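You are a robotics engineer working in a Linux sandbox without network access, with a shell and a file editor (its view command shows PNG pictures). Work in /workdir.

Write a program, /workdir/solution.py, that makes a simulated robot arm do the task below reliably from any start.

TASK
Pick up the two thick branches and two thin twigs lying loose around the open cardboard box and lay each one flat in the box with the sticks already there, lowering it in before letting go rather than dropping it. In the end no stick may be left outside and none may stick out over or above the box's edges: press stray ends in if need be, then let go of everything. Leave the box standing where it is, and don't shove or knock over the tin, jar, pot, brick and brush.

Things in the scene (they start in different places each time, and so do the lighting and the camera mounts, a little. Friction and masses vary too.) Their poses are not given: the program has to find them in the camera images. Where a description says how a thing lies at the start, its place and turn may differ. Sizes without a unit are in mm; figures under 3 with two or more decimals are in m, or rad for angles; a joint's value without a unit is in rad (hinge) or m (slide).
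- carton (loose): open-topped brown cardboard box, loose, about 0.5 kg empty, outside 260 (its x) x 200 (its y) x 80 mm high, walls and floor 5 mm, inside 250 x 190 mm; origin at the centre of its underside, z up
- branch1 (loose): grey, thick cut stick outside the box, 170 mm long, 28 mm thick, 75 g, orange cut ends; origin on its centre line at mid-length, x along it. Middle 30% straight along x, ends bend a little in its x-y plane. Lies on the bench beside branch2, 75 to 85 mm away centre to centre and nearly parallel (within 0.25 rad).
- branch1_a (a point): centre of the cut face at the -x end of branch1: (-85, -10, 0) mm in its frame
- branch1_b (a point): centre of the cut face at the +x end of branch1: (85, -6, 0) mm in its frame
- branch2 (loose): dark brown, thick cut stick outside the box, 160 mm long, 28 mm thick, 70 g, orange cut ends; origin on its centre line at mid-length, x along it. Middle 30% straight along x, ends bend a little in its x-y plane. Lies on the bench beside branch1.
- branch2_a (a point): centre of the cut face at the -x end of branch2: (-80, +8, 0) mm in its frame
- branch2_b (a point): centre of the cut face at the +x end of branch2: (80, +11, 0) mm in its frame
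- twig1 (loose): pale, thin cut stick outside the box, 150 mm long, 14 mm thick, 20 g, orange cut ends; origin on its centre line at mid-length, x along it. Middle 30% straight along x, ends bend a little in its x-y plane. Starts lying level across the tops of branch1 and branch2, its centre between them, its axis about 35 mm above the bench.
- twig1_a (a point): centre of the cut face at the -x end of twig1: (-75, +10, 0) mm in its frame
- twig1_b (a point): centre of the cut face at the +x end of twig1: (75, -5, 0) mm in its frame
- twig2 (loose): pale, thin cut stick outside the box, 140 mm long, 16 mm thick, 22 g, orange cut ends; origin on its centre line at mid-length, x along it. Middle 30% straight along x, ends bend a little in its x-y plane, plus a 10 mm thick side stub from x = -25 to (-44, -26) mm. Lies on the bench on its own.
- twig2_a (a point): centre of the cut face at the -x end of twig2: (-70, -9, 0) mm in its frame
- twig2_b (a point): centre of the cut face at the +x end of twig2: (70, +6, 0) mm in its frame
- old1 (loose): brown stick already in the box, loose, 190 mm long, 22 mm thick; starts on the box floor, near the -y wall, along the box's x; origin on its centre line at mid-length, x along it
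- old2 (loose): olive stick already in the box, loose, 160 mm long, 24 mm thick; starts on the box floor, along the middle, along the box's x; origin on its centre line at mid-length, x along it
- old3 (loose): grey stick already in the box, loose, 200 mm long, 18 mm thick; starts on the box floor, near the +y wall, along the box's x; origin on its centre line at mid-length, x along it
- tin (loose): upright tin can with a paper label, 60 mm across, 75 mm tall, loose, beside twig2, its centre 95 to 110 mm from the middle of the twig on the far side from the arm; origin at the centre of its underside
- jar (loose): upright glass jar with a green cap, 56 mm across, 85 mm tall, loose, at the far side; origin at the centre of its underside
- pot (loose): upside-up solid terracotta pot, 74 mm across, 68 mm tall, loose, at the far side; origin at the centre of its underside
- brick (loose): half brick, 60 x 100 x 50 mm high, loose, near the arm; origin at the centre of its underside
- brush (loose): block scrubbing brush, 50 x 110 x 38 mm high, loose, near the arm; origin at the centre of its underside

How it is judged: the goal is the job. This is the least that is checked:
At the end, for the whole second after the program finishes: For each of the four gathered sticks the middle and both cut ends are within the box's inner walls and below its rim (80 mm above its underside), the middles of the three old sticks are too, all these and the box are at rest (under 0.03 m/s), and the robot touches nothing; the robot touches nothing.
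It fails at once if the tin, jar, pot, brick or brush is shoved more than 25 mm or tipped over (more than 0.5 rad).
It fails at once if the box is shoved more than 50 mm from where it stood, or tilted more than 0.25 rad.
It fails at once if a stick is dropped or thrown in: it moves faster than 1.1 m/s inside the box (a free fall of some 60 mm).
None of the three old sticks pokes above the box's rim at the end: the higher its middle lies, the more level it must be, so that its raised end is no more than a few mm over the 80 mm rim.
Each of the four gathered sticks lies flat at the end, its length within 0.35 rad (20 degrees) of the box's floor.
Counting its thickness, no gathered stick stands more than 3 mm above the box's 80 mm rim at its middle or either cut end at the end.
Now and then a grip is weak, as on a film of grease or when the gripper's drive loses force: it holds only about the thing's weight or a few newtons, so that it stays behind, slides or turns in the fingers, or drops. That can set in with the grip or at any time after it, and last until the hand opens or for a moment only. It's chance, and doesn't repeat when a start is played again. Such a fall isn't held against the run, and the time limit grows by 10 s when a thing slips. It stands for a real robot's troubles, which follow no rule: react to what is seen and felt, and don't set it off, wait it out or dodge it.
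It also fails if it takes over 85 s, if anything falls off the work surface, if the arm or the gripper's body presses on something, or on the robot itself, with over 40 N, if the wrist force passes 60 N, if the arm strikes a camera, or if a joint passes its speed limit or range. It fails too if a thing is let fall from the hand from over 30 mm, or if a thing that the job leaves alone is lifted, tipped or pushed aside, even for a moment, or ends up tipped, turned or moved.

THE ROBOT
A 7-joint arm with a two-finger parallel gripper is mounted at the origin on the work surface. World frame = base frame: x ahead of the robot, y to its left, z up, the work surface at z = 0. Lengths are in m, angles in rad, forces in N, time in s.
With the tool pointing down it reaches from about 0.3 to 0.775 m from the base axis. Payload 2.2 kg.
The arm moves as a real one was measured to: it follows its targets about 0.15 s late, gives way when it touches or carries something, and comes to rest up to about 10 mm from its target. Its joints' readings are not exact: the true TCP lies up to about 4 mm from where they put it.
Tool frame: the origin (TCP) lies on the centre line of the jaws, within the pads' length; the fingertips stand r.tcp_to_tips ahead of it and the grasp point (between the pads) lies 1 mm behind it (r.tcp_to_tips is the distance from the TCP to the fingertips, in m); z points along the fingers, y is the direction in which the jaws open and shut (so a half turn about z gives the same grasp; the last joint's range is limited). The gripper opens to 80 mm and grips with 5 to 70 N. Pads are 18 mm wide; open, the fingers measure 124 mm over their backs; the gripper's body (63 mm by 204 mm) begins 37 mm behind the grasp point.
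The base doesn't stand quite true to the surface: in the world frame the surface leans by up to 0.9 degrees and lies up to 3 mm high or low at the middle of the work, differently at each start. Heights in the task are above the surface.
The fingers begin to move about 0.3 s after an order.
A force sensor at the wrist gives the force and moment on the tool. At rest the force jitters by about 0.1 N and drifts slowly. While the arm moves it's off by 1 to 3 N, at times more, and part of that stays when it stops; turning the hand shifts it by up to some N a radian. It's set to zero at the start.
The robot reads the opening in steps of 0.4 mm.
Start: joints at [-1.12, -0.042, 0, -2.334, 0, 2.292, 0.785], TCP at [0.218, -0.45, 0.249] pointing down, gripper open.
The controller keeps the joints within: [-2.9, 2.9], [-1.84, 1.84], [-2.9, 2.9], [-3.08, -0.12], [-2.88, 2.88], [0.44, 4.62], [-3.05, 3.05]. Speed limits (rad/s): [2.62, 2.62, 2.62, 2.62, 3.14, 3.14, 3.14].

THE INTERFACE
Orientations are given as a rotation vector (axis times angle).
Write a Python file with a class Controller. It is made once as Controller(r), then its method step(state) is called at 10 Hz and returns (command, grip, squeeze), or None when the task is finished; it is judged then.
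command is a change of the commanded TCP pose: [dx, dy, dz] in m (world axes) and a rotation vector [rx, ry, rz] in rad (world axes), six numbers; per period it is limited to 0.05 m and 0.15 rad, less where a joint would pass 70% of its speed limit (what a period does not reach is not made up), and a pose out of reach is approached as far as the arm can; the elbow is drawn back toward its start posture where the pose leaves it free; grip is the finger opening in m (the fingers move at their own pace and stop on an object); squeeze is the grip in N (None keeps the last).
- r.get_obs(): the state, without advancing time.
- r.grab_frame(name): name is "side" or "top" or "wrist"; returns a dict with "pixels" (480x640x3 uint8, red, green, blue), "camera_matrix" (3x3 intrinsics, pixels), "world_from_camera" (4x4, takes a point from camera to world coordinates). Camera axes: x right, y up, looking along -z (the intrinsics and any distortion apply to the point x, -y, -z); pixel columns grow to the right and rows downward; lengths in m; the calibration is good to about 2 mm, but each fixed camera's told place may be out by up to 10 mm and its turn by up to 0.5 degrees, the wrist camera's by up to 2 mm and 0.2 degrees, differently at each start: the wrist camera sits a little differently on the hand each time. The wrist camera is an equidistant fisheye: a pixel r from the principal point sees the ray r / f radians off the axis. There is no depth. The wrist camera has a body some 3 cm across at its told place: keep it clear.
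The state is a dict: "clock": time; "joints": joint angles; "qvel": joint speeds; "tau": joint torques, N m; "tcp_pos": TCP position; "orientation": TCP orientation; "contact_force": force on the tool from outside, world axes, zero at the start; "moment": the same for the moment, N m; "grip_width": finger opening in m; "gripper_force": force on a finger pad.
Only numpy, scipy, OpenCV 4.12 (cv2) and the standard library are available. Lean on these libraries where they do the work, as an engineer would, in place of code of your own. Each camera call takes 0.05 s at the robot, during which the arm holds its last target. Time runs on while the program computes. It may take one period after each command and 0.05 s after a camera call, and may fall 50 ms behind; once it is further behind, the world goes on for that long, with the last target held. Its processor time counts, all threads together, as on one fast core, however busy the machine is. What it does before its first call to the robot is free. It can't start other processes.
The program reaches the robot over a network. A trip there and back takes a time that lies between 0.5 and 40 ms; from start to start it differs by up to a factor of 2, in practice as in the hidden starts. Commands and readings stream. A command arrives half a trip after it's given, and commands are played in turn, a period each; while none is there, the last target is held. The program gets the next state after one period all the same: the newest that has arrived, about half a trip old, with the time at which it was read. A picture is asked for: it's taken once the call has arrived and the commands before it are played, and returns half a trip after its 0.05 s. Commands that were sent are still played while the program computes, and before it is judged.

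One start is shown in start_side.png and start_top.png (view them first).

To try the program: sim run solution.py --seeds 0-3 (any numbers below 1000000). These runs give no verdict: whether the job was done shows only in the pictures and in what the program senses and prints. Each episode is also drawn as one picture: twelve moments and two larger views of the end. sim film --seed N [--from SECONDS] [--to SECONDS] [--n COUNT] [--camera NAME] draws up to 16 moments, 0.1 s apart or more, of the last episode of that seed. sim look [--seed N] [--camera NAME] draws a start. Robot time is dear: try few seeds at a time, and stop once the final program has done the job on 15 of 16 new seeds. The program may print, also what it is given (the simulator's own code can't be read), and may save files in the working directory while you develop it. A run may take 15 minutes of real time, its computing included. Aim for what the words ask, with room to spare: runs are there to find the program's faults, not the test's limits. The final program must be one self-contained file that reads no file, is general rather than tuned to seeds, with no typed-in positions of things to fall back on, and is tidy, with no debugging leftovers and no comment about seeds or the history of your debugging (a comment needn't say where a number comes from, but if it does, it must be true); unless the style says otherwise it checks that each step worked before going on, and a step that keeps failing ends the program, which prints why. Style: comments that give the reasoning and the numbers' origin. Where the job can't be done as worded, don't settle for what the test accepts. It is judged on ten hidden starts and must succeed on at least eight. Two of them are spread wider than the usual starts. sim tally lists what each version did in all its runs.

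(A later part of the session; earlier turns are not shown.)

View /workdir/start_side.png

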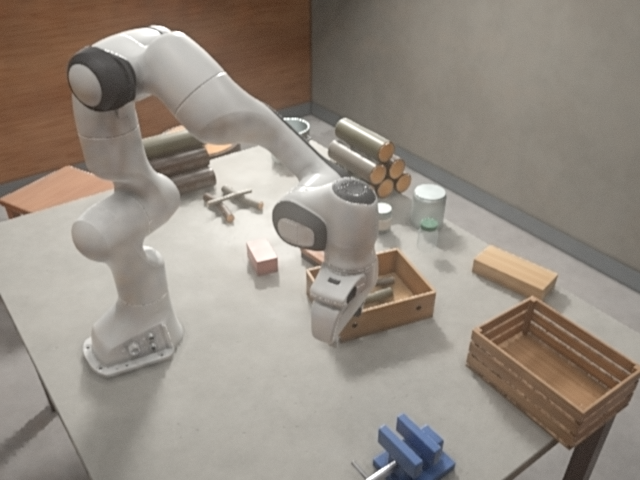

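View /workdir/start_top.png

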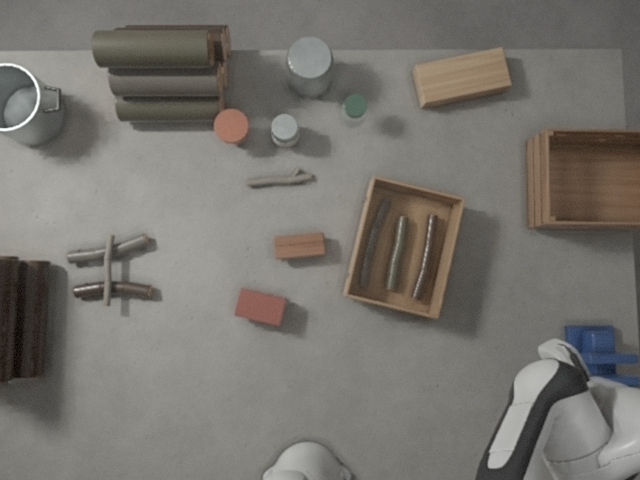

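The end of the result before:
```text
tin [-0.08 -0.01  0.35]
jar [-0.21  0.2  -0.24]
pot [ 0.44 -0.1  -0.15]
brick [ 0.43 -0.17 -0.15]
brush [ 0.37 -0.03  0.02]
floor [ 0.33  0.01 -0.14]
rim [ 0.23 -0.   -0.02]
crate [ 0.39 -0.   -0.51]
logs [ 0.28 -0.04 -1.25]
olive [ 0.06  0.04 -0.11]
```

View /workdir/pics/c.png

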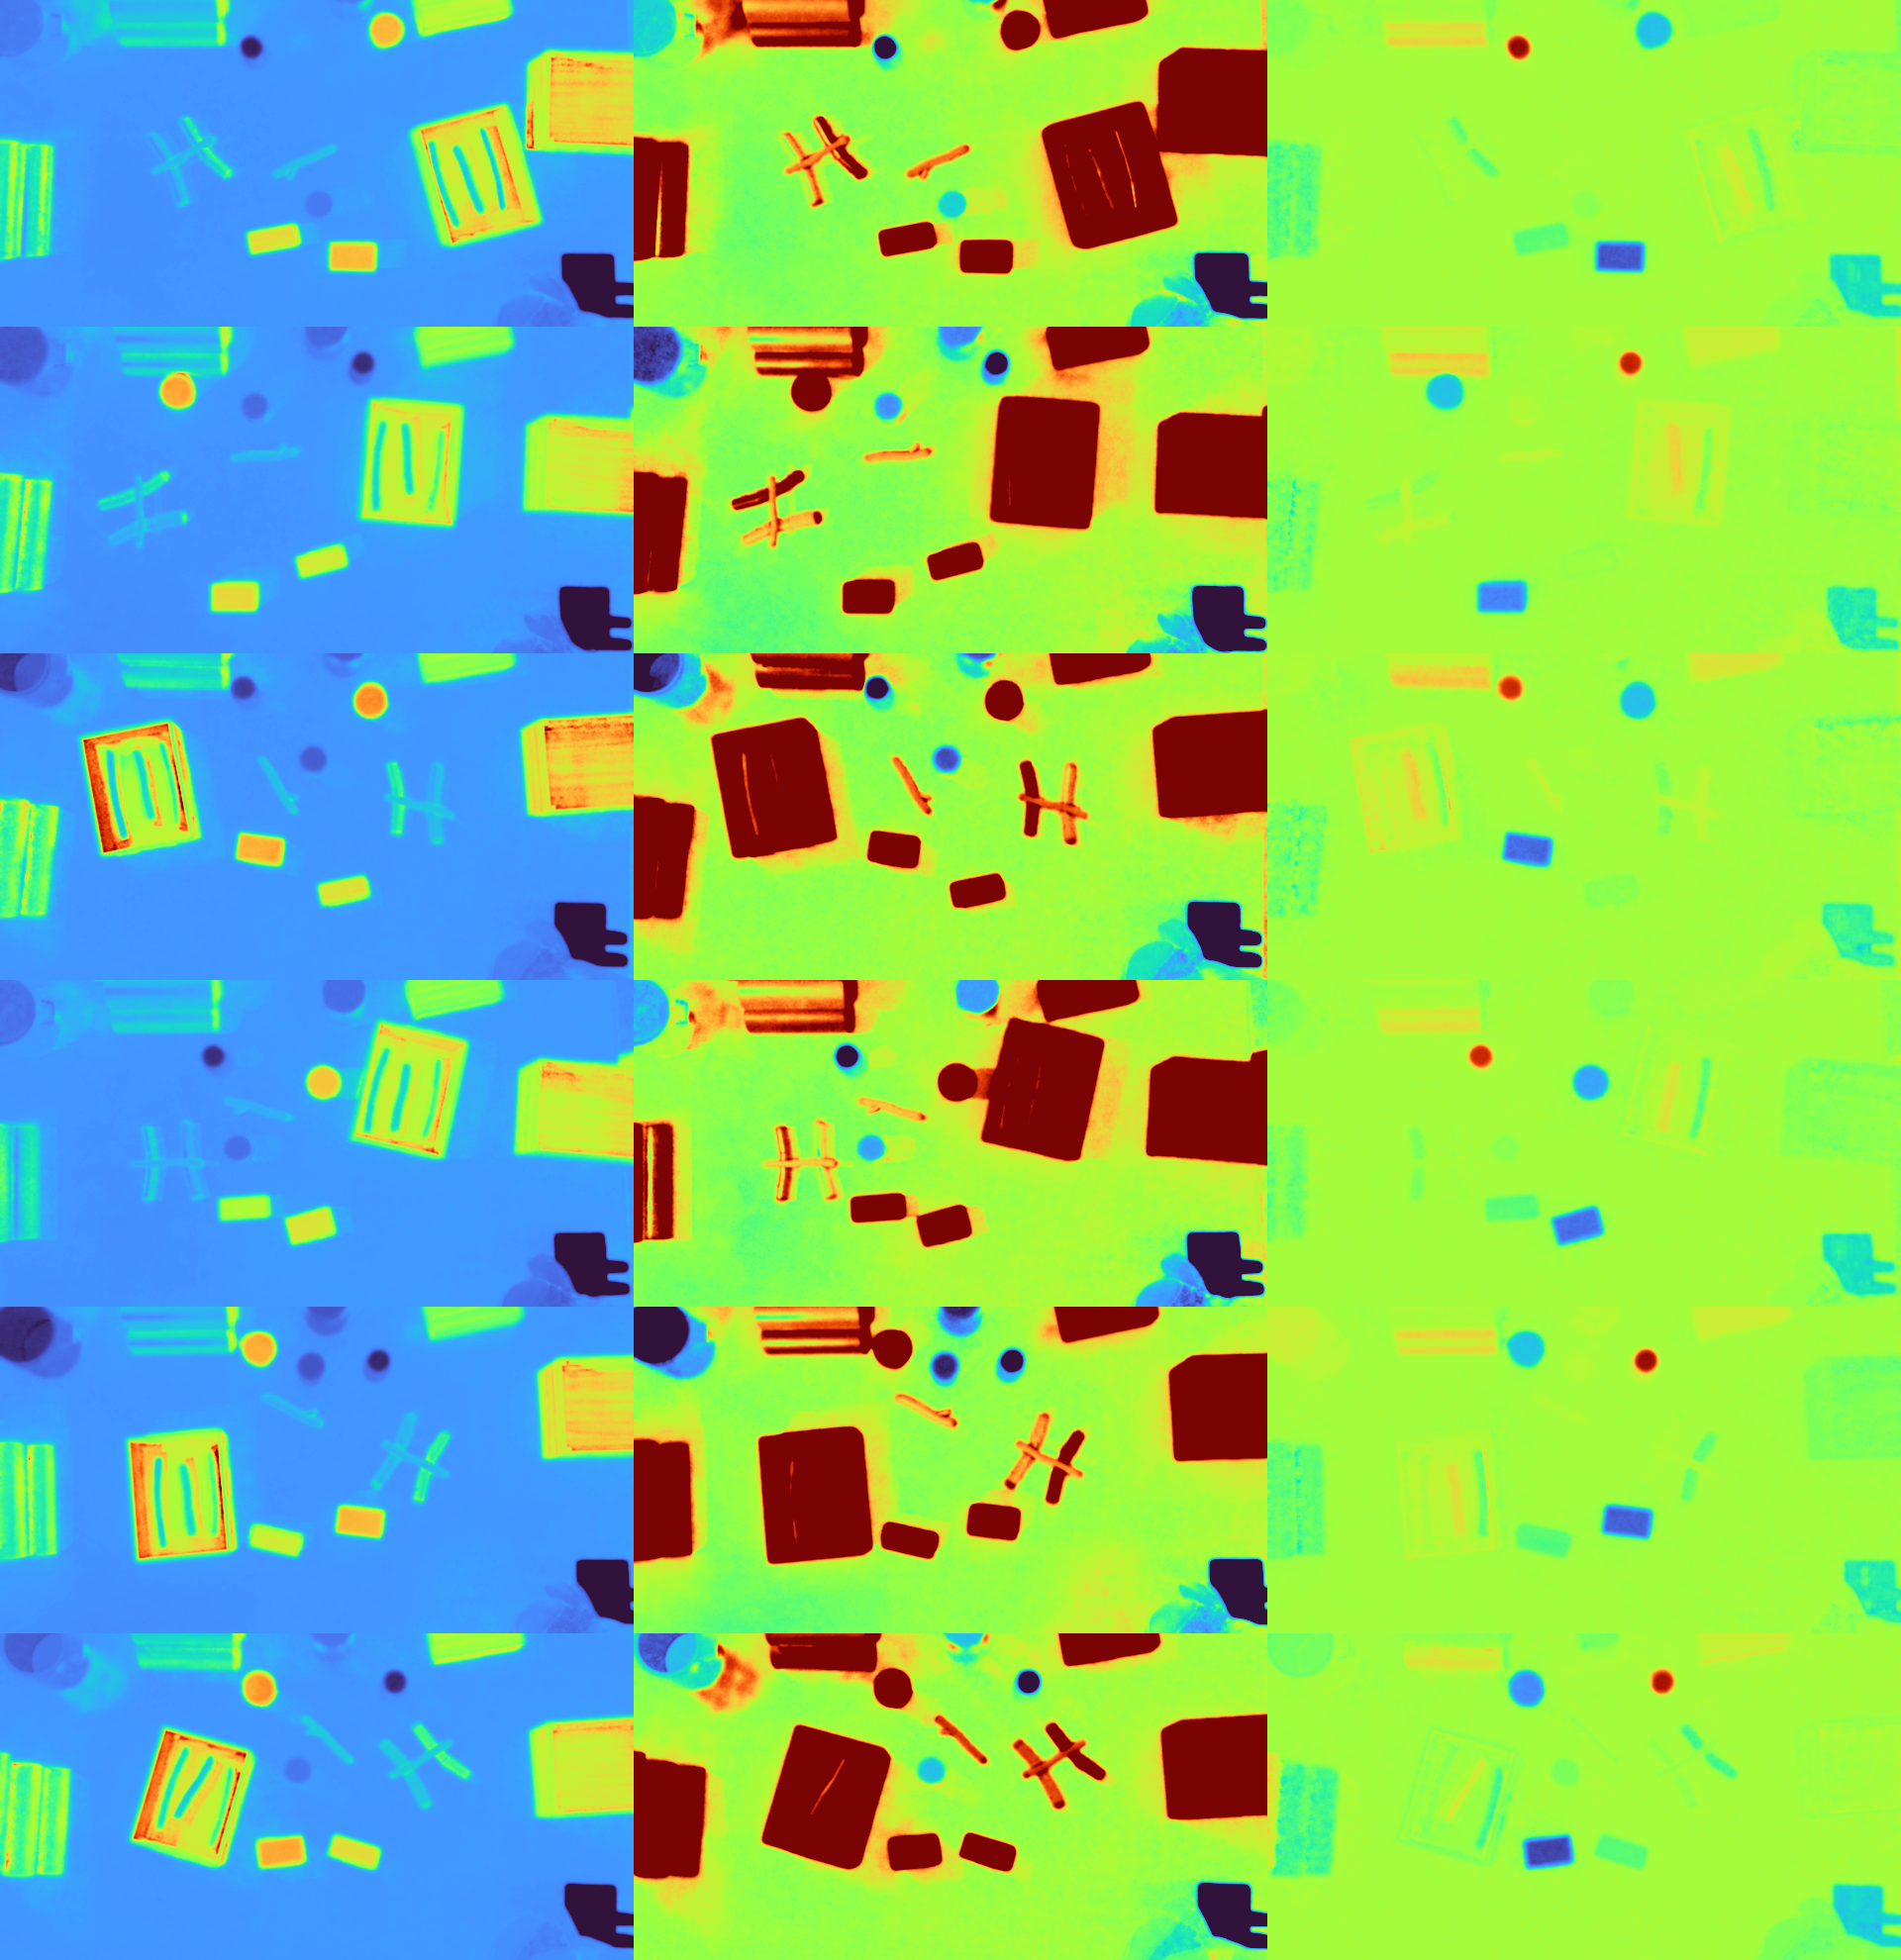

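```bash
cd /workdir; cat > dev/v1.py <<'E'
import itertools
from dataclasses import dataclass, replace
import cv2
import numpy as np
from scipy.optimize import least_squares
from scipy.spatial.transform import Rotation

cv2.setNumThreads(1)
BOX_HALF = np.array([0.130, 0.100]); BOX_RIM=0.080; BOX_WALL=0.005

@dataclass(frozen=True)
class Kind:
    name: str
    length: float
    radius: float
    bend: tuple
    stub: bool = False
    def centre(self, s):
        s=np.asarray(s,float)
        h = self.length / 2
        y = np.interp(s, [-h, -0.3*h, 0.3*h, h], [self.bend[0], 0, 0, self.bend[1]])
        return np.stack([s, y, np.zeros_like(s)], -1)
    def tangent(self, s):
        s=np.clip(s,-self.length/2+1e-3,self.length/2-1e-3)
        return unit(self.centre(s+1e-3)-self.centre(s-1e-3))

TWIG1=Kind('twig1',0.150,0.007,(0.010,-0.005))
TWIG2=Kind('twig2',0.140,0.008,(-0.009,0.006),True)
BRANCH1=Kind('branch1',0.170,0.014,(-0.010,-0.006))
BRANCH2=Kind('branch2',0.160,0.014,(0.008,0.011))
KINDS=(TWIG1,TWIG2,BRANCH1,BRANCH2)
STUB=np.array([[-0.025,0,0],[-0.044,-0.026,0]])

def unit(v): return v/np.linalg.norm(v,axis=-1,keepdims=True)
def wrap(a,period=2*np.pi): return (a+period/2)%period-period/2
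def rot(axis,a): return Rotation.from_euler(axis,a).as_matrix()

def sample(image, uv, outside=np.nan):
    flat=uv.reshape(-1,uv.shape[-2],2).astype(np.float32)
    out=cv2.remap(image,flat,None,cv2.INTER_LINEAR,borderValue=(outside,)*4)
    return out.reshape(uv.shape[:-1]+image.shape[2:])

class View:
    def __init__(self, frame, fisheye):
        self.fisheye=fisheye
        self.K=np.array(frame['camera_matrix']); T=np.array(frame['world_from_camera'])
        self.eye=T[:3,3]; self.R=T[:3,:3]*[1,-1,-1]
        self.rgb=cv2.GaussianBlur(frame['pixels'].astype(np.float32),(0,0),0.8)+4
        log=np.log(self.rgb)
        log-=np.median(log[::8,::8],axis=(0,1))
        self.warm=log[...,0]-log[...,2]
        self.green=log[...,1]-(log[...,0]+log[...,2])/2
        self.light=log[...,1].copy()
    def project(self,p):
        c=(p-self.eye)@self.R
        if self.fisheye:
            r=np.hypot(c[...,0],c[...,1])+1e-9
            k=np.arctan2(r,c[...,2])/r
        else: k=1/c[...,2]
        return c[...,:2]*k[...,None]*self.K[[0,1],[0,1]]+self.K[:2,2]
    def read(self,image,p,outside=np.nan): return sample(image,self.project(p),outside)

CELL=0.004
GRID=np.stack(np.meshgrid(np.arange(0.10,0.92,CELL),np.arange(-0.72,0.72,CELL),indexing='ij'),-1)
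def plan(view,image,z):
    return view.read(image,np.dstack([GRID,np.full(GRID.shape[:2],z)]),0)
def kernel_xy(reach):
    n=int(np.ceil(reach/CELL)); return np.mgrid[-n:n+1,-n:n+1]*CELL
def contrast_kernel(inner,outer):
    return (inner/inner.sum()-outer/outer.sum()).astype(np.float32)
def rect_kernel(half,yaw,inward,outward):
    x,y=kernel_xy(np.hypot(*half)+outward+CELL)
    u,v=x*np.cos(yaw)+y*np.sin(yaw),-x*np.sin(yaw)+y*np.cos(yaw)
    d=np.maximum(abs(u)-half[0],abs(v)-half[1])
    return contrast_kernel((d<0)&(d>-inward),(d>0)&(d<outward))
def best_rect(image,half,yaws,inward,outward):
    scores=np.array([cv2.filter2D(image,-1,rect_kernel(half,a,inward,outward),borderType=cv2.BORDER_CONSTANT) for a in yaws])
    return scores.max(0),yaws[scores.argmax(0)]
def peaks(score,count,floor,spacing):
    score=score.copy();out=[]
    for _ in range(count):
        i=np.unravel_index(score.argmax(),score.shape)
        if score[i]<floor: break
        out.append(i); cv2.circle(score,(int(i[1]),int(i[0])),int(spacing/CELL),-1,-1)
    return out

@dataclass
class Stick:
    kind: Kind
    pos: np.ndarray
    R: np.ndarray
    score: float=0.0
    def at(self,s): return self.pos+self.kind.centre(s)@self.R.T
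    def along(self,s): return self.kind.tangent(s)@self.R.T

def flat_probes(kind,gap):
    s=np.linspace(-0.46,0.46,14)*kind.length
    c=kind.centre(s); n=np.cross([0,0,1],kind.tangent(s))
    e=np.array([-.5,.5])*kind.length
    t=kind.tangent(e)*[[-1],[1]]
    edge=[c+kind.radius*n,c-kind.radius*n]+[kind.centre(e)]*3
    normal=[n,-n]+[t]*3
    edge,normal=np.vstack(edge),np.vstack(normal)
    inner,outer=edge-gap*normal,edge+gap*normal
    if kind.stub:
        p=STUB[0]+0.8*(STUB[1]-STUB[0]); 
        keep=np.linalg.norm(outer-STUB.mean(0),axis=1)>0.012
        inner=np.vstack([inner[keep],p,p,p]); outer=np.vstack([outer[keep]]+[p*[1,-1,1]+[0,-0.003,0]]*3)
    return inner,outer

STEPS=np.array(list(itertools.product(range(-2,3),repeat=3)),float)
def slide_template(view,kind,xy,z,yaw,mirror,steps):
    inner,outer=flat_probes(kind,0.0045)
    pts=np.vstack([inner,outer])[:,:2]*[1,mirror]
    pts=pts[:,0]+1j*pts[:,1]
    c=xy[0]+1j*xy[1]
    for step in steps:
        yaws=yaw+STEPS[:,2]*step*10
        cs=c+(STEPS[:,0]*2+1j*STEPS[:,1])*step*np.exp(1j*yaw)
        w=cs[:,None]+np.exp(1j*yaws)[:,None]*pts
        v=view.read(view.warm,np.stack([w.real,w.imag,np.full(w.shape,z)],-1),0)
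        d=v[:,:len(inner)]-v[:,len(inner):]
        scale=0.10 if kind is BRANCH2 else 0.05
        score=np.maximum(np.tanh(d/scale),-0.3).mean(1)
        i=score.argmax(); c,yaw=cs[i],yaws[i]
    return Stick(kind,np.array([c.real,c.imag,z]),rot('z',yaw)@np.diag([1,mirror,mirror]),score[i])

def stick_candidates(view,free,kinds):
    image=np.clip(plan(view,view.warm,0.015),0,0.08)/0.08
    yaws=np.radians(np.arange(0,180,10))
    out=[]
    for r in {k.radius>0.01 for k in kinds}:
        half=(0.082,0.014) if r else (0.072,0.008)
        score,yaw=best_rect(image,half,yaws,0.02,0.012)
        for i in peaks(score*free,7,0.18,0.03):
            for k in kinds:
                if (k.radius>0.01)!=r: continue
                fits=[slide_template(view,k,GRID[i],k.radius,yaw[i]+t,m,(0.004,0.0015)) for t in (0,np.pi) for m in (1,-1)]
                out.append(max(fits,key=lambda f:f.score))
    return out

def find_box(view):
    image=np.clip(plan(view,view.warm,BOX_RIM)-0.1,0,0.12)/0.12
    score,yaw=best_rect(image,BOX_HALF+0.003,np.radians(np.arange(-90,90,5)),0.024,0.024)
    i=np.unravel_index(score.argmax(),score.shape)
    return np.array([*GRID[i],0,yaw[i]]),score[i]
E
cat > dev/t1.py <<'E'
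import pickle,glob,cv2,numpy as np,time,sys
sys.path.insert(0,'dev')
from v1 import *
ds=[pickle.load(open(f,'rb')) for f in sorted(glob.glob('data/start_*.pkl'))]
for n,d in enumerate(ds):
    t=time.process_time()
    v=View(d['top'],False)
    b,s=find_box(v); t1=time.process_time()
    free=(np.linalg.norm(GRID,axis=-1)<0.8)&(abs((GRID-b[:2])@rot('z',b[3])[:2,:2])>BOX_HALF).any(-1)
    c=stick_candidates(v,free,KINDS)
    print(n,np.round(b,3),round(s,2),'t %.2f %.2f'%(t1-t,time.process_time()-t1))
    for k in KINDS:
        s=np.linspace(-.4,.4,15)*k.length
        print('   ',k.name,' | '.join('%.2f (%.2f %.2f) m%d w%.2f l%.2f'%(f.score,*f.pos[:2],f.R[2,2],np.median(v.read(v.warm,f.at(s))),np.median(v.read(v.light,f.at(s)))) for f in sorted([f for f in c if f.kind is k],key=lambda f:-f.score)[:4]))
E
python3 dev/t1.py
```

```text
0 [ 0.488 -0.364  0.     0.262] 0.82 t 0.15 0.22
    twig1 0.91 (0.39 0.66) m-1 w0.25 l-1.13 | 0.84 (0.56 0.21) m-1 w0.13 l-0.61 | 0.84 (0.56 0.21) m-1 w0.13 l-0.63 | 0.56 (0.40 0.58) m-1 w0.17 l-0.97
    twig2 0.92 (0.38 0.66) m0 w0.24 l-1.10 | 0.84 (0.55 0.20) m-1 w0.13 l-0.76 | 0.77 (0.58 0.23) m1 w0.14 l-0.66 | 0.62 (0.50 0.57) m1 w0.19 l-1.03
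    branch1 0.93 (0.48 0.57) m1 w0.19 l-0.95 | 0.90 (0.41 0.58) m1 w0.20 l-1.02 | 0.86 (0.56 0.22) m-1 w0.07 l-0.21 | 0.78 (0.40 0.66) m-1 w0.17 l-1.00
    branch2 0.79 (0.50 0.57) m1 w0.18 l-0.92 | 0.68 (0.40 0.58) m-1 w0.17 l-0.93 | 0.62 (0.55 0.22) m1 w0.05 l-0.20 | 0.61 (0.55 0.22) m-1 w0.07 l-0.25
1 [0.372 0.384 0.    0.262] 0.8 t 0.13 0.21
    twig1 0.91 (0.39 0.71) m1 w0.27 l-0.90 | 0.88 (0.37 0.70) m-1 w0.23 l-0.71 | 0.68 (0.54 -0.03) m-1 w0.06 l-0.02 | 0.65 (0.28 0.49) m-1 w0.41 l-0.25
    twig2 0.85 (0.39 0.70) m1 w0.26 l-0.86 | 0.84 (0.36 0.70) m-1 w0.22 l-0.69 | 0.73 (0.53 -0.04) m1 w0.06 l-0.01 | 0.71 (0.28 0.49) m-1 w0.42 l-0.25
    branch1 0.93 (0.43 -0.27) m1 w0.14 l-0.34 | 0.93 (0.43 -0.27) m1 w0.14 l-0.29 | 0.71 (0.44 -0.28) m-1 w0.14 l-0.35 | 0.64 (0.54 -0.02) m-1 w0.05 l0.11
    branch2 0.78 (0.43 -0.27) m1 w0.13 l-0.28 | 0.77 (0.43 -0.27) m1 w0.13 l-0.29 | 0.63 (0.44 -0.27) m-1 w0.14 l-0.32 | 0.52 (0.41 -0.25) m0 w0.13 l-0.28
2 [ 0.484 -0.252  0.     0.   ] 0.89 t 0.13 0.21
    twig1 0.89 (0.40 0.56) m-1 w0.25 l-1.11 | 0.86 (0.50 0.56) m1 w0.26 l-1.11 | 0.72 (0.63 0.06) m0 w0.06 l-0.03 | 0.71 (0.49 0.31) m1 w0.07 l-0.51
    twig2 0.89 (0.40 0.56) m-1 w0.26 l-1.14 | 0.88 (0.51 0.55) m1 w0.26 l-1.11 | 0.72 (0.63 0.06) m1 w0.06 l-0.00 | 0.71 (0.43 -0.37) m-1 w0.35 l0.04
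    branch1 0.89 (0.52 0.24) m1 w0.12 l-0.28 | 0.88 (0.53 0.24) m1 w0.13 l-0.32 | 0.87 (0.62 -0.28) m-1 w0.46 l-0.34 | 0.85 (0.49 0.55) m-1 w0.25 l-1.12
    branch2 0.70 (0.62 -0.28) m1 w0.44 l-0.34 | 0.68 (0.52 0.24) m0 w0.13 l-0.34 | 0.65 (0.53 0.24) m1 w0.14 l-0.38 | 0.65 (0.50 0.55) m1 w0.26 l-1.11
3 [ 0.496 -0.364  0.     0.262] 0.8 t 0.13 0.21
    twig1 0.96 (0.37 0.71) m1 w0.17 l-1.03 | 0.96 (0.37 0.71) m1 w0.17 l-1.01 | 0.75 (0.47 0.24) m1 w0.15 l-0.67 | 0.75 (0.45 0.26) m1 w0.15 l-0.77
    twig2 0.92 (0.36 0.70) m1 w0.18 l-1.09 | 0.92 (0.36 0.70) m1 w0.18 l-1.09 | 0.83 (0.36 0.57) m-1 w0.22 l-1.08 | 0.78 (0.47 0.24) m1 w0.14 l-0.72
    branch1 0.90 (0.47 0.26) m1 w0.11 l-0.30 | 0.79 (0.38 0.57) m0 w0.22 l-1.07 | 0.78 (0.46 0.26) m-1 w0.10 l-0.27 | 0.72 (0.47 0.25) m1 w0.11 l-0.35
    branch2 0.72 (0.47 0.26) m1 w0.11 l-0.32 | 0.62 (0.47 0.25) m-1 w0.11 l-0.33 | 0.60 (0.37 0.57) m1 w0.20 l-1.06 | 0.60 (0.46 0.26) m-1 w0.10 l-0.34
4 [0.544 0.28  0.    0.175] 0.87 t 0.13 0.21
    twig1 0.88 (0.59 0.41) m0 w0.56 l-0.58 | 0.86 (0.47 0.39) m0 w0.58 l-0.59 | 0.85 (0.46 0.58) m-1 w0.28 l-1.01 | 0.83 (0.68 0.29) m0 w0.55 l-0.43
    twig2 0.90 (0.46 0.58) m0 w0.27 l-1.00 | 0.89 (0.48 0.39) m1 w0.53 l-0.47 | 0.89 (0.60 0.42) m-1 w0.55 l-0.56 | 0.87 (0.68 0.31) m-1 w0.57 l-0.48
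    branch1 0.97 (0.67 0.32) m-1 w0.58 l-0.60 | 0.96 (0.58 0.40) m-1 w0.55 l-0.64 | 0.93 (0.38 -0.34) m-1 w0.16 l-0.51 | 0.93 (0.38 -0.34) m-1 w0.16 l-0.51
    branch2 0.88 (0.67 0.31) m1 w0.58 l-0.58 | 0.87 (0.58 0.40) m0 w0.54 l-0.64 | 0.78 (0.38 -0.34) m1 w0.16 l-0.49 | 0.78 (0.38 -0.34) m1 w0.16 l-0.50
5 [ 0.548  0.208  0.    -0.175] 0.88 t 0.12 0.20
    twig1 0.88 (0.62 0.32) m0 w0.54 l-0.57 | 0.88 (0.68 0.19) m1 w0.51 l-0.54 | 0.86 (0.68 0.24) m-1 w0.50 l-0.59 | 0.65 (0.48 0.57) m1 w0.24 l-0.88
    twig2 0.92 (0.68 0.24) m0 w0.50 l-0.61 | 0.91 (0.68 0.19) m-1 w0.51 l-0.51 | 0.91 (0.63 0.32) m-1 w0.48 l-0.46 | 0.90 (0.49 0.57) m-1 w0.26 l-0.90
    branch1 0.94 (0.62 0.31) m-1 w0.52 l-0.66 | 0.93 (0.50 -0.16) m-1 w0.15 l-0.44 | 0.92 (0.50 -0.16) m1 w0.15 l-0.42 | 0.90 (0.68 0.19) m1 w0.48 l-0.43
    branch2 0.82 (0.62 0.31) m-1 w0.52 l-0.66 | 0.80 (0.50 -0.16) m-1 w0.15 l-0.40 | 0.80 (0.68 0.19) m1 w0.50 l-0.45 | 0.78 (0.50 -0.16) m0 w0.15 l-0.40
6 [ 0.58  -0.236  0.    -0.087] 0.86 t 0.13 0.20
    twig1 0.84 (0.46 0.58) m1 w0.21 l-0.99 | 0.80 (0.36 0.66) m1 w0.22 l-1.01 | 0.67 (0.51 0.39) m1 w0.10 l-0.47 | 0.66 (0.52 0.37) m1 w0.10 l-0.47
    twig2 0.87 (0.46 0.58) m-1 w0.22 l-1.01 | 0.79 (0.34 0.66) m-1 w0.22 l-0.94 | 0.74 (0.52 0.37) m-1 w0.09 l-0.46 | 0.71 (0.64 -0.35) m1 w0.28 l0.05
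    branch1 0.91 (0.51 0.38) m-1 w0.07 l-0.16 | 0.91 (0.51 0.37) m-1 w0.07 l-0.15 | 0.90 (0.36 0.66) m1 w0.22 l-0.94 | 0.74 (0.52 0.36) m-1 w0.07 l-0.23
    branch2 0.72 (0.36 0.66) m-1 w0.21 l-0.94 | 0.71 (0.51 0.37) m1 w0.07 l-0.21 | 0.66 (0.50 0.38) m-1 w0.07 l-0.17 | 0.60 (0.51 0.36) m-1 w0.07 l-0.23
7 [ 0.508  0.228  0.    -0.175] 0.89 t 0.13 0.21
    twig1 0.97 (0.39 0.30) m1 w0.50 l-0.72 | 0.96 (0.37 0.70) m1 w0.24 l-1.31 | 0.96 (0.37 0.70) m1 w0.24 l-1.31 | 0.88 (0.35 0.70) m-1 w0.22 l-1.32
    twig2 0.94 (0.37 0.70) m1 w0.23 l-1.19 | 0.94 (0.39 0.31) m-1 w0.51 l-0.73 | 0.93 (0.46 0.57) m0 w0.29 l-1.08 | 0.89 (0.38 0.70) m1 w0.22 l-1.11
    branch1 0.96 (0.48 0.34) m1 w0.52 l-0.62 | 0.94 (0.64 -0.23) m-1 w0.15 l-0.43 | 0.93 (0.58 0.33) m0 w0.54 l-0.63 | 0.93 (0.64 -0.23) m0 w0.15 l-0.44
    branch2 0.85 (0.48 0.34) m1 w0.52 l-0.61 | 0.83 (0.57 0.33) m0 w0.54 l-0.64 | 0.82 (0.64 -0.23) m-1 w0.15 l-0.45 | 0.78 (0.64 -0.23) m-1 w0.15 l-0.44
8 [0.468 0.312 0.    0.087] 0.84 t 0.12 0.22
    twig1 0.82 (0.52 0.44) m1 w0.57 l-0.52 | 0.79 (0.38 0.57) m1 w0.35 l-0.96 | 0.77 (0.37 0.64) m-1 w0.35 l-1.13 | 0.75 (0.39 0.64) m-1 w0.35 l-1.12
    twig2 0.93 (0.38 0.57) m-1 w0.36 l-0.93 | 0.89 (0.36 0.64) m-1 w0.34 l-1.12 | 0.87 (0.52 0.44) m-1 w0.56 l-0.48 | 0.82 (0.41 0.64) m-1 w0.38 l-1.12
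    branch1 0.93 (0.38 0.63) m-1 w0.34 l-1.00 | 0.92 (0.42 -0.27) m-1 w0.12 l-0.39 | 0.92 (0.42 -0.27) m-1 w0.11 l-0.38 | 0.86 (0.59 0.37) m-1 w0.37 l-0.24
    branch2 0.85 (0.38 0.63) m1 w0.34 l-0.99 | 0.78 (0.41 0.42) m1 w0.52 l-0.55 | 0.76 (0.42 -0.27) m1 w0.11 l-0.39 | 0.73 (0.41 -0.26) m-1 w0.12 l-0.38
9 [ 0.492 -0.348  0.     0.262] 0.81 t 0.13 0.21
    twig1 0.82 (0.42 0.59) m-1 w0.27 l-1.01 | 0.73 (0.48 0.01) m-1 w0.05 l0.09 | 0.52 (0.31 0.69) m-1 w0.17 l-0.93 | 0.48 (0.36 -0.12) m-1 w0.37 l-0.10
    twig2 0.86 (0.43 0.59) m1 w0.26 l-1.02 | 0.76 (0.47 0.01) m1 w0.05 l0.09 | 0.56 (0.37 -0.10) m0 w0.37 l-0.10 | 0.53 (0.31 0.69) m1 w0.16 l-0.91
    branch1 0.94 (0.43 0.30) m0 w0.16 l-0.31 | 0.93 (0.43 0.30) m1 w0.16 l-0.30 | 0.76 (0.44 0.31) m0 w0.15 l-0.30 | 0.67 (0.41 0.25) m-1 w0.16 l-0.31
    branch2 0.80 (0.43 0.30) m0 w0.16 l-0.31 | 0.80 (0.43 0.30) m-1 w0.16 l-0.31 | 0.70 (0.44 0.31) m-1 w0.14 l-0.30 | 0.63 (0.41 0.25) m-1 w0.17 l-0.31
10 [ 0.492 -0.28   0.    -0.175] 0.87 t 0.12 0.21
    twig1 0.66 (0.39 0.59) m1 w0.18 l-0.95 | 0.62 (0.62 -0.29) m1 w0.40 l-0.21 | 0.62 (0.40 0.34) m1 w0.11 l-0.34 | 0.60 (0.40 0.31) m1 w0.11 l-0.21
    twig2 0.73 (0.62 -0.28) m-1 w0.40 l-0.22 | 0.73 (0.39 0.59) m-1 w0.19 l-0.95 | 0.71 (0.40 0.34) m-1 w0.10 l-0.12 | 0.67 (0.40 0.30) m-1 w0.11 l-0.22
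    branch1 0.92 (0.40 0.32) m-1 w0.10 l-0.19 | 0.81 (0.40 0.33) m-1 w0.10 l-0.14 | 0.81 (0.37 -0.28) m1 w0.46 l-0.55 | 0.77 (0.53 -0.59) m1 w0.34 l-0.45
    branch2 0.70 (0.40 0.31) m1 w0.10 l-0.19 | 0.68 (0.37 -0.30) m1 w0.45 l-0.53 | 0.66 (0.40 0.31) m1 w0.10 l-0.19 | 0.65 (0.40 0.33) m-1 w0.10 l-0.12
11 [ 0.536 -0.292  0.    -0.262] 0.89 t 0.12 0.21
    twig1 0.77 (0.36 0.71) m-1 w0.19 l-0.79 | 0.74 (0.35 0.56) m-1 w0.25 l-0.99 | 0.74 (0.50 -0.58) m1 w0.32 l-0.63 | 0.74 (0.47 0.36) m1 w0.14 l-0.48
    twig2 0.84 (0.36 0.56) m1 w0.25 l-1.01 | 0.82 (0.36 0.71) m1 w0.18 l-0.79 | 0.80 (0.50 -0.57) m-1 w0.31 l-0.63 | 0.75 (0.48 0.33) m1 w0.16 l-0.36
    branch1 0.94 (0.48 0.34) m1 w0.12 l-0.20 | 0.94 (0.48 0.34) m1 w0.12 l-0.26 | 0.73 (0.40 0.33) m-1 w0.04 l0.05 | 0.72 (0.48 0.36) m1 w0.12 l-0.13
    branch2 0.80 (0.48 0.34) m0 w0.12 l-0.25 | 0.78 (0.48 0.34) m-1 w0.12 l-0.18 | 0.66 (0.48 0.36) m0 w0.12 l-0.11 | 0.59 (0.48 0.31) m-1 w0.14 l-0.27
12 [ 0.508 -0.332  0.     0.175] 0.82 t 0.12 0.20
    twig1 0.71 (0.47 0.37) m-1 w0.15 l-0.87 | 0.71 (0.49 0.10) m-1 w0.06 l-0.50 | 0.60 (0.38 0.68) m-1 w0.17 l-0.74 | 0.53 (0.38 0.67) m1 w0.16 l-0.66
    twig2 0.79 (0.45 0.39) m1 w0.15 l-0.62 | 0.74 (0.49 0.10) m1 w0.06 l-0.41 | 0.64 (0.39 -0.11) m0 w0.42 l-0.25 | 0.61 (0.37 0.67) m1 w0.17 l-0.71
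    branch1 0.93 (0.46 0.38) m1 w0.13 l-0.47 | 0.88 (0.47 0.37) m-1 w0.14 l-0.48 | 0.82 (0.46 0.38) m0 w0.13 l-0.52 | 0.78 (0.64 -0.37) m1 w0.45 l-0.73
    branch2 0.77 (0.46 0.38) m1 w0.13 l-0.47 | 0.68 (0.47 0.37) m-1 w0.13 l-0.46 | 0.65 (0.64 -0.36) m1 w0.45 l-0.68 | 0.61 (0.46 0.38) m0 w0.13 l-0.46
13 [ 0.564  0.236  0.    -0.175] 0.88 t 0.12 0.19
    twig1 0.93 (0.39 0.71) m-1 w0.24 l-1.52 | 0.89 (0.53 0.36) m-1 w0.43 l-0.47 | 0.88 (0.69 0.22) m-1 w0.41 l-0.56 | 0.84 (0.65 0.35) m0 w0.41 l-0.46
    twig2 0.92 (0.39 0.71) m-1 w0.23 l-1.50 | 0.91 (0.69 0.21) m-1 w0.42 l-0.48 | 0.90 (0.53 0.37) m1 w0.42 l-0.44 | 0.84 (0.71 0.27) m1 w0.39 l-0.44
    branch1 0.91 (0.53 -0.30) m1 w0.13 l-0.43 | 0.91 (0.53 -0.30) m1 w0.13 l-0.42 | 0.90 (0.54 0.35) m0 w0.37 l-0.50 | 0.89 (0.63 0.34) m-1 w0.38 l-0.48
    branch2 0.74 (0.53 0.35) m1 w0.37 l-0.50 | 0.72 (0.64 0.34) m-1 w0.38 l-0.48 | 0.71 (0.53 -0.30) m1 w0.13 l-0.42 | 0.71 (0.53 -0.31) m1 w0.13 l-0.43
14 [0.54  0.352 0.    0.262] 0.84 t 0.12 0.22
    twig1 0.85 (0.58 0.49) m0 w0.64 l-0.78 | 0.80 (0.53 -0.21) m1 w0.17 l-0.70 | 0.75 (0.44 0.68) m-1 w0.21 l-1.25 | 0.70 (0.50 0.63) m-1 wnan lnan
    twig2 0.89 (0.59 0.49) m0 w0.63 l-0.79 | 0.86 (0.50 0.62) m-1 w0.25 l-0.86 | 0.80 (0.53 -0.21) m1 w0.17 l-0.80 | 0.72 (0.45 0.68) m1 w0.20 l-1.26
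    branch1 0.97 (0.58 0.48) m-1 w0.61 l-0.82 | 0.93 (0.54 -0.21) m1 w0.14 l-0.45 | 0.92 (0.54 -0.21) m0 w0.15 l-0.45 | 0.76 (0.53 -0.21) m1 w0.13 l-0.43
    branch2 0.89 (0.58 0.48) m0 w0.61 l-0.83 | 0.79 (0.54 -0.21) m1 w0.15 l-0.47 | 0.76 (0.54 -0.21) m-1 w0.15 l-0.46 | 0.67 (0.53 -0.21) m1 w0.14 l-0.44
15 [ 0.512 -0.256  0.    -0.262] 0.92 t 0.12 0.21
    twig1 0.89 (0.38 0.70) m-1 w0.26 l-1.44 | 0.67 (0.56 0.02) m-1 w0.05 l0.01 | 0.66 (0.50 0.24) m-1 w0.11 l-0.45 | 0.64 (0.50 0.26) m-1 w0.11 l-0.48
    twig2 0.87 (0.38 0.71) m1 w0.26 l-1.50 | 0.70 (0.56 0.02) m1 w0.05 l-0.02 | 0.69 (0.50 0.23) m1 w0.10 l-0.48 | 0.65 (0.50 0.27) m1 w0.10 l-0.21
    branch1 0.93 (0.39 0.71) m1 w0.23 l-1.28 | 0.90 (0.50 0.25) m1 w0.09 l-0.21 | 0.85 (0.51 0.25) m1 w0.08 l-0.16 | 0.68 (0.50 0.23) m-1 w0.09 l-0.20
    branch2 0.71 (0.39 0.70) m-1 w0.27 l-1.46 | 0.63 (0.50 0.24) m1 w0.08 l-0.16 | 0.59 (0.50 0.25) m1 w0.09 l-0.20 | 0.55 (0.50 0.23) m-1 w0.09 l-0.26
16 [ 0.42   0.34   0.    -0.262] 0.84 t 0.13 0.22
    twig1 0.99 (0.33 0.70) m1 w0.47 l-2.00 | 0.99 (0.32 0.70) m1 w0.45 l-1.96 | 0.98 (0.39 0.69) m1 w0.45 l-1.89 | 0.61 (0.49 -0.03) m0 w0.05 l-0.16
    twig2 0.99 (0.34 0.70) m-1 w0.50 l-2.07 | 0.97 (0.31 0.70) m1 w0.45 l-1.91 | 0.97 (0.37 0.70) m-1 w0.46 l-1.86 | 0.63 (0.49 -0.03) m0 w0.05 l-0.18
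    branch1 0.97 (0.38 0.70) m-1 w0.25 l-1.07 | 0.93 (0.50 -0.37) m-1 w0.14 l-0.52 | 0.92 (0.34 0.70) m-1 w0.45 l-1.84 | 0.91 (0.50 -0.36) m0 w0.14 l-0.49
    branch2 0.83 (0.39 0.70) m1 w0.24 l-1.06 | 0.79 (0.33 0.70) m-1 w0.43 l-1.72 | 0.74 (0.50 -0.37) m1 w0.14 l-0.49 | 0.69 (0.49 -0.36) m1 w0.14 l-0.51
17 [ 0.492 -0.328  0.    -0.087] 0.88 t 0.12 0.21
    twig1 0.79 (0.36 -0.37) m1 w0.38 l-0.59 | 0.56 (0.58 0.33) m-1 w0.09 l-0.37 | 0.55 (0.44 0.60) m-1 w0.13 l-0.85 | 0.55 (0.33 0.07) m-1 w0.28 l-0.10
    twig2 0.83 (0.36 -0.37) m-1 w0.39 l-0.64 | 0.65 (0.44 0.60) m1 w0.13 l-0.86 | 0.64 (0.56 0.34) m1 w0.08 l-0.21 | 0.63 (0.32 0.07) m1 w0.28 l-0.08
    branch1 0.91 (0.57 0.33) m1 w0.08 l-0.29 | 0.90 (0.57 0.33) m1 w0.08 l-0.29 | 0.73 (0.58 0.32) m-1 w0.08 l-0.30 | 0.67 (0.43 0.60) m-1 w0.13 l-0.83
    branch2 0.66 (0.58 0.32) m1 w0.08 l-0.29 | 0.66 (0.57 0.33) m1 w0.08 l-0.28 | 0.62 (0.58 0.32) m-1 w0.08 l-0.30 | 0.48 (0.56 0.35) m1 w0.08 l-0.21
18 [ 0.488  0.26   0.    -0.262] 0.87 t 0.14 0.22
    twig1 0.95 (0.38 0.70) m-1 w0.34 l-1.61 | 0.76 (0.47 0.58) m-1 w0.29 l-1.00 | 0.75 (0.63 -0.03) m0 w0.07 l0.10 | 0.67 (0.63 -0.02) m-1 w0.06 l0.11
    twig2 0.93 (0.38 0.70) m1 w0.36 l-1.65 | 0.89 (0.48 0.58) m-1 w0.30 l-1.00 | 0.76 (0.63 -0.03) m0 w0.07 l0.10 | 0.75 (0.63 -0.03) m0 w0.07 l0.08
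    branch1 0.96 (0.60 -0.28) m1 w0.18 l-0.44 | 0.95 (0.60 -0.28) m0 w0.18 l-0.44 | 0.86 (0.38 0.70) m1 w0.24 l-1.19 | 0.78 (0.59 -0.29) m-1 w0.17 l-0.43
    branch2 0.85 (0.60 -0.28) m0 w0.17 l-0.44 | 0.82 (0.60 -0.28) m1 w0.18 l-0.43 | 0.75 (0.38 0.71) m0 w0.23 l-1.06 | 0.71 (0.59 -0.29) m0 w0.17 l-0.44
19 [ 0.496  0.224  0.    -0.175] 0.9 t 0.13 0.21
    twig1 0.92 (0.38 0.29) m1 w0.38 l-0.39 | 0.66 (0.39 0.59) m-1 w0.19 l-0.85 | 0.65 (0.49 0.59) m-1 w0.17 l-0.80 | 0.63 (0.61 -0.49) m-1 w0.32 l-0.08
    twig2 0.90 (0.38 0.30) m0 w0.32 l-0.21 | 0.80 (0.60 -0.50) m-1 w0.32 l-0.08 | 0.75 (0.49 0.59) m0 w0.18 l-0.80 | 0.73 (0.55 -0.56) m-1 w0.35 l-0.32
    branch1 0.93 (0.47 -0.17) m1 w0.15 l-0.41 | 0.89 (0.47 -0.17) m-1 w0.15 l-0.40 | 0.88 (0.46 -0.17) m0 w0.15 l-0.36 | 0.88 (0.47 0.34) m0 w0.37 l-0.37
    branch2 0.82 (0.47 -0.17) m1 w0.15 l-0.38 | 0.71 (0.46 -0.17) m1 w0.15 l-0.36 | 0.71 (0.48 -0.17) m-1 w0.15 l-0.38 | 0.70 (0.46 0.34) m1 w0.36 l-0.37
20 [0.568 0.276 0.    0.   ] 0.87 t 0.13 0.22
    twig1 0.85 (0.63 0.40) m0 w0.55 l-0.59 | 0.85 (0.42 0.56) m1 w0.28 l-1.08 | 0.80 (0.52 0.39) m-1 w0.58 l-0.58 | 0.61 (0.47 -0.07) m1 w0.05 l-0.01
    twig2 0.89 (0.52 0.39) m1 w0.58 l-0.58 | 0.87 (0.43 0.55) m-1 w0.28 l-1.08 | 0.83 (0.65 0.40) m-1 w0.48 l-0.44 | 0.63 (0.47 -0.07) m1 w0.05 l0.08
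    branch1 0.90 (0.62 0.39) m-1 w0.54 l-0.63 | 0.89 (0.46 -0.34) m1 w0.11 l-0.36 | 0.88 (0.46 -0.34) m0 w0.11 l-0.37 | 0.75 (0.33 0.63) m-1 w0.24 l-1.05
    branch2 0.78 (0.62 0.39) m-1 w0.54 l-0.63 | 0.60 (0.46 -0.34) m1 w0.11 l-0.36 | 0.60 (0.46 -0.34) m1 w0.11 l-0.38 | 0.57 (0.33 0.63) m1 w0.24 l-1.05
21 [ 0.644 -0.236  0.    -0.262] 0.87 t 0.13 0.22
    twig1 0.92 (0.41 0.66) m1 w0.16 l-0.97 | 0.89 (0.45 0.66) m-1 w0.19 l-1.02 | 0.73 (0.49 0.33) m1 w0.07 l-0.51 | 0.72 (0.50 0.33) m-1 w0.07 l-0.49
    twig2 0.90 (0.40 0.66) m-1 w0.16 l-0.99 | 0.86 (0.42 0.66) m1 w0.18 l-1.00 | 0.78 (0.57 -0.50) m-1 w0.29 l-0.24 | 0.72 (0.48 0.33) m-1 w0.07 l-0.49
    branch1 0.83 (0.41 0.65) m-1 w0.12 l-0.89 | 0.83 (0.44 0.65) m1 w0.13 l-0.92 | 0.71 (0.40 0.66) m1 w0.14 l-0.96 | 0.69 (0.42 0.60) m1 w0.14 l-0.82
    branch2 0.68 (0.46 0.65) m1 w0.14 l-0.99 | 0.68 (0.41 0.65) m-1 w0.13 l-0.89 | 0.56 (0.40 0.65) m-1 w0.13 l-0.90 | 0.48 (0.37 0.65) m-1 w0.11 l-0.84
22 [0.46  0.272 0.    0.087] 0.89 t 0.13 0.23
    twig1 0.87 (0.40 0.58) m-1 w0.23 l-0.90 | 0.80 (0.52 0.40) m-1 w0.51 l-0.44 | 0.69 (0.39 0.69) m-1 w0.16 l-0.94 | 0.64 (0.51 -0.25) m1 w0.15 l-0.47
    twig2 0.87 (0.40 0.58) m1 w0.23 l-0.88 | 0.82 (0.51 0.40) m-1 w0.50 l-0.46 | 0.73 (0.39 0.69) m1 w0.18 l-1.04 | 0.72 (0.33 0.63) m1 w0.17 l-0.53
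    branch1 0.93 (0.52 -0.26) m1 w0.13 l-0.39 | 0.93 (0.52 -0.26) m0 w0.14 l-0.39 | 0.79 (0.55 -0.60) m1 w0.39 l-0.37 | 0.71 (0.51 -0.25) m0 w0.14 l-0.39
    branch2 0.79 (0.52 -0.26) m1 w0.13 l-0.37 | 0.79 (0.52 -0.26) m1 w0.13 l-0.37 | 0.67 (0.51 -0.25) m-1 w0.13 l-0.37 | 0.61 (0.55 -0.59) m1 w0.37 l-0.30
23 [ 0.428  0.34   0.    -0.175] 0.84 t 0.14 0.23
    twig1 0.99 (0.31 0.41) m1 w0.65 l-0.79 | 0.87 (0.50 0.46) m0 w0.59 l-0.58 | 0.87 (0.50 -0.29) m0 w0.21 l-0.83 | 0.87 (0.51 -0.29) m1 w0.20 l-0.85
    twig2 0.98 (0.30 0.42) m-1 w0.63 l-0.72 | 0.90 (0.50 0.45) m0 w0.62 l-0.68 | 0.85 (0.52 -0.29) m0 w0.21 l-0.81 | 0.82 (0.50 -0.29) m1 w0.21 l-0.84
    branch1 0.95 (0.30 0.40) m1 w0.39 l-0.29 | 0.94 (0.51 -0.28) m1 w0.14 l-0.37 | 0.91 (0.49 0.45) m0 w0.59 l-0.66 | 0.77 (0.52 -0.28) m1 w0.14 l-0.35
    branch2 0.81 (0.49 0.45) m0 w0.58 l-0.67 | 0.81 (0.31 0.41) m1 w0.55 l-0.83 | 0.79 (0.51 -0.28) m1 w0.14 l-0.38 | 0.72 (0.52 -0.28) m1 w0.14 l-0.40
```

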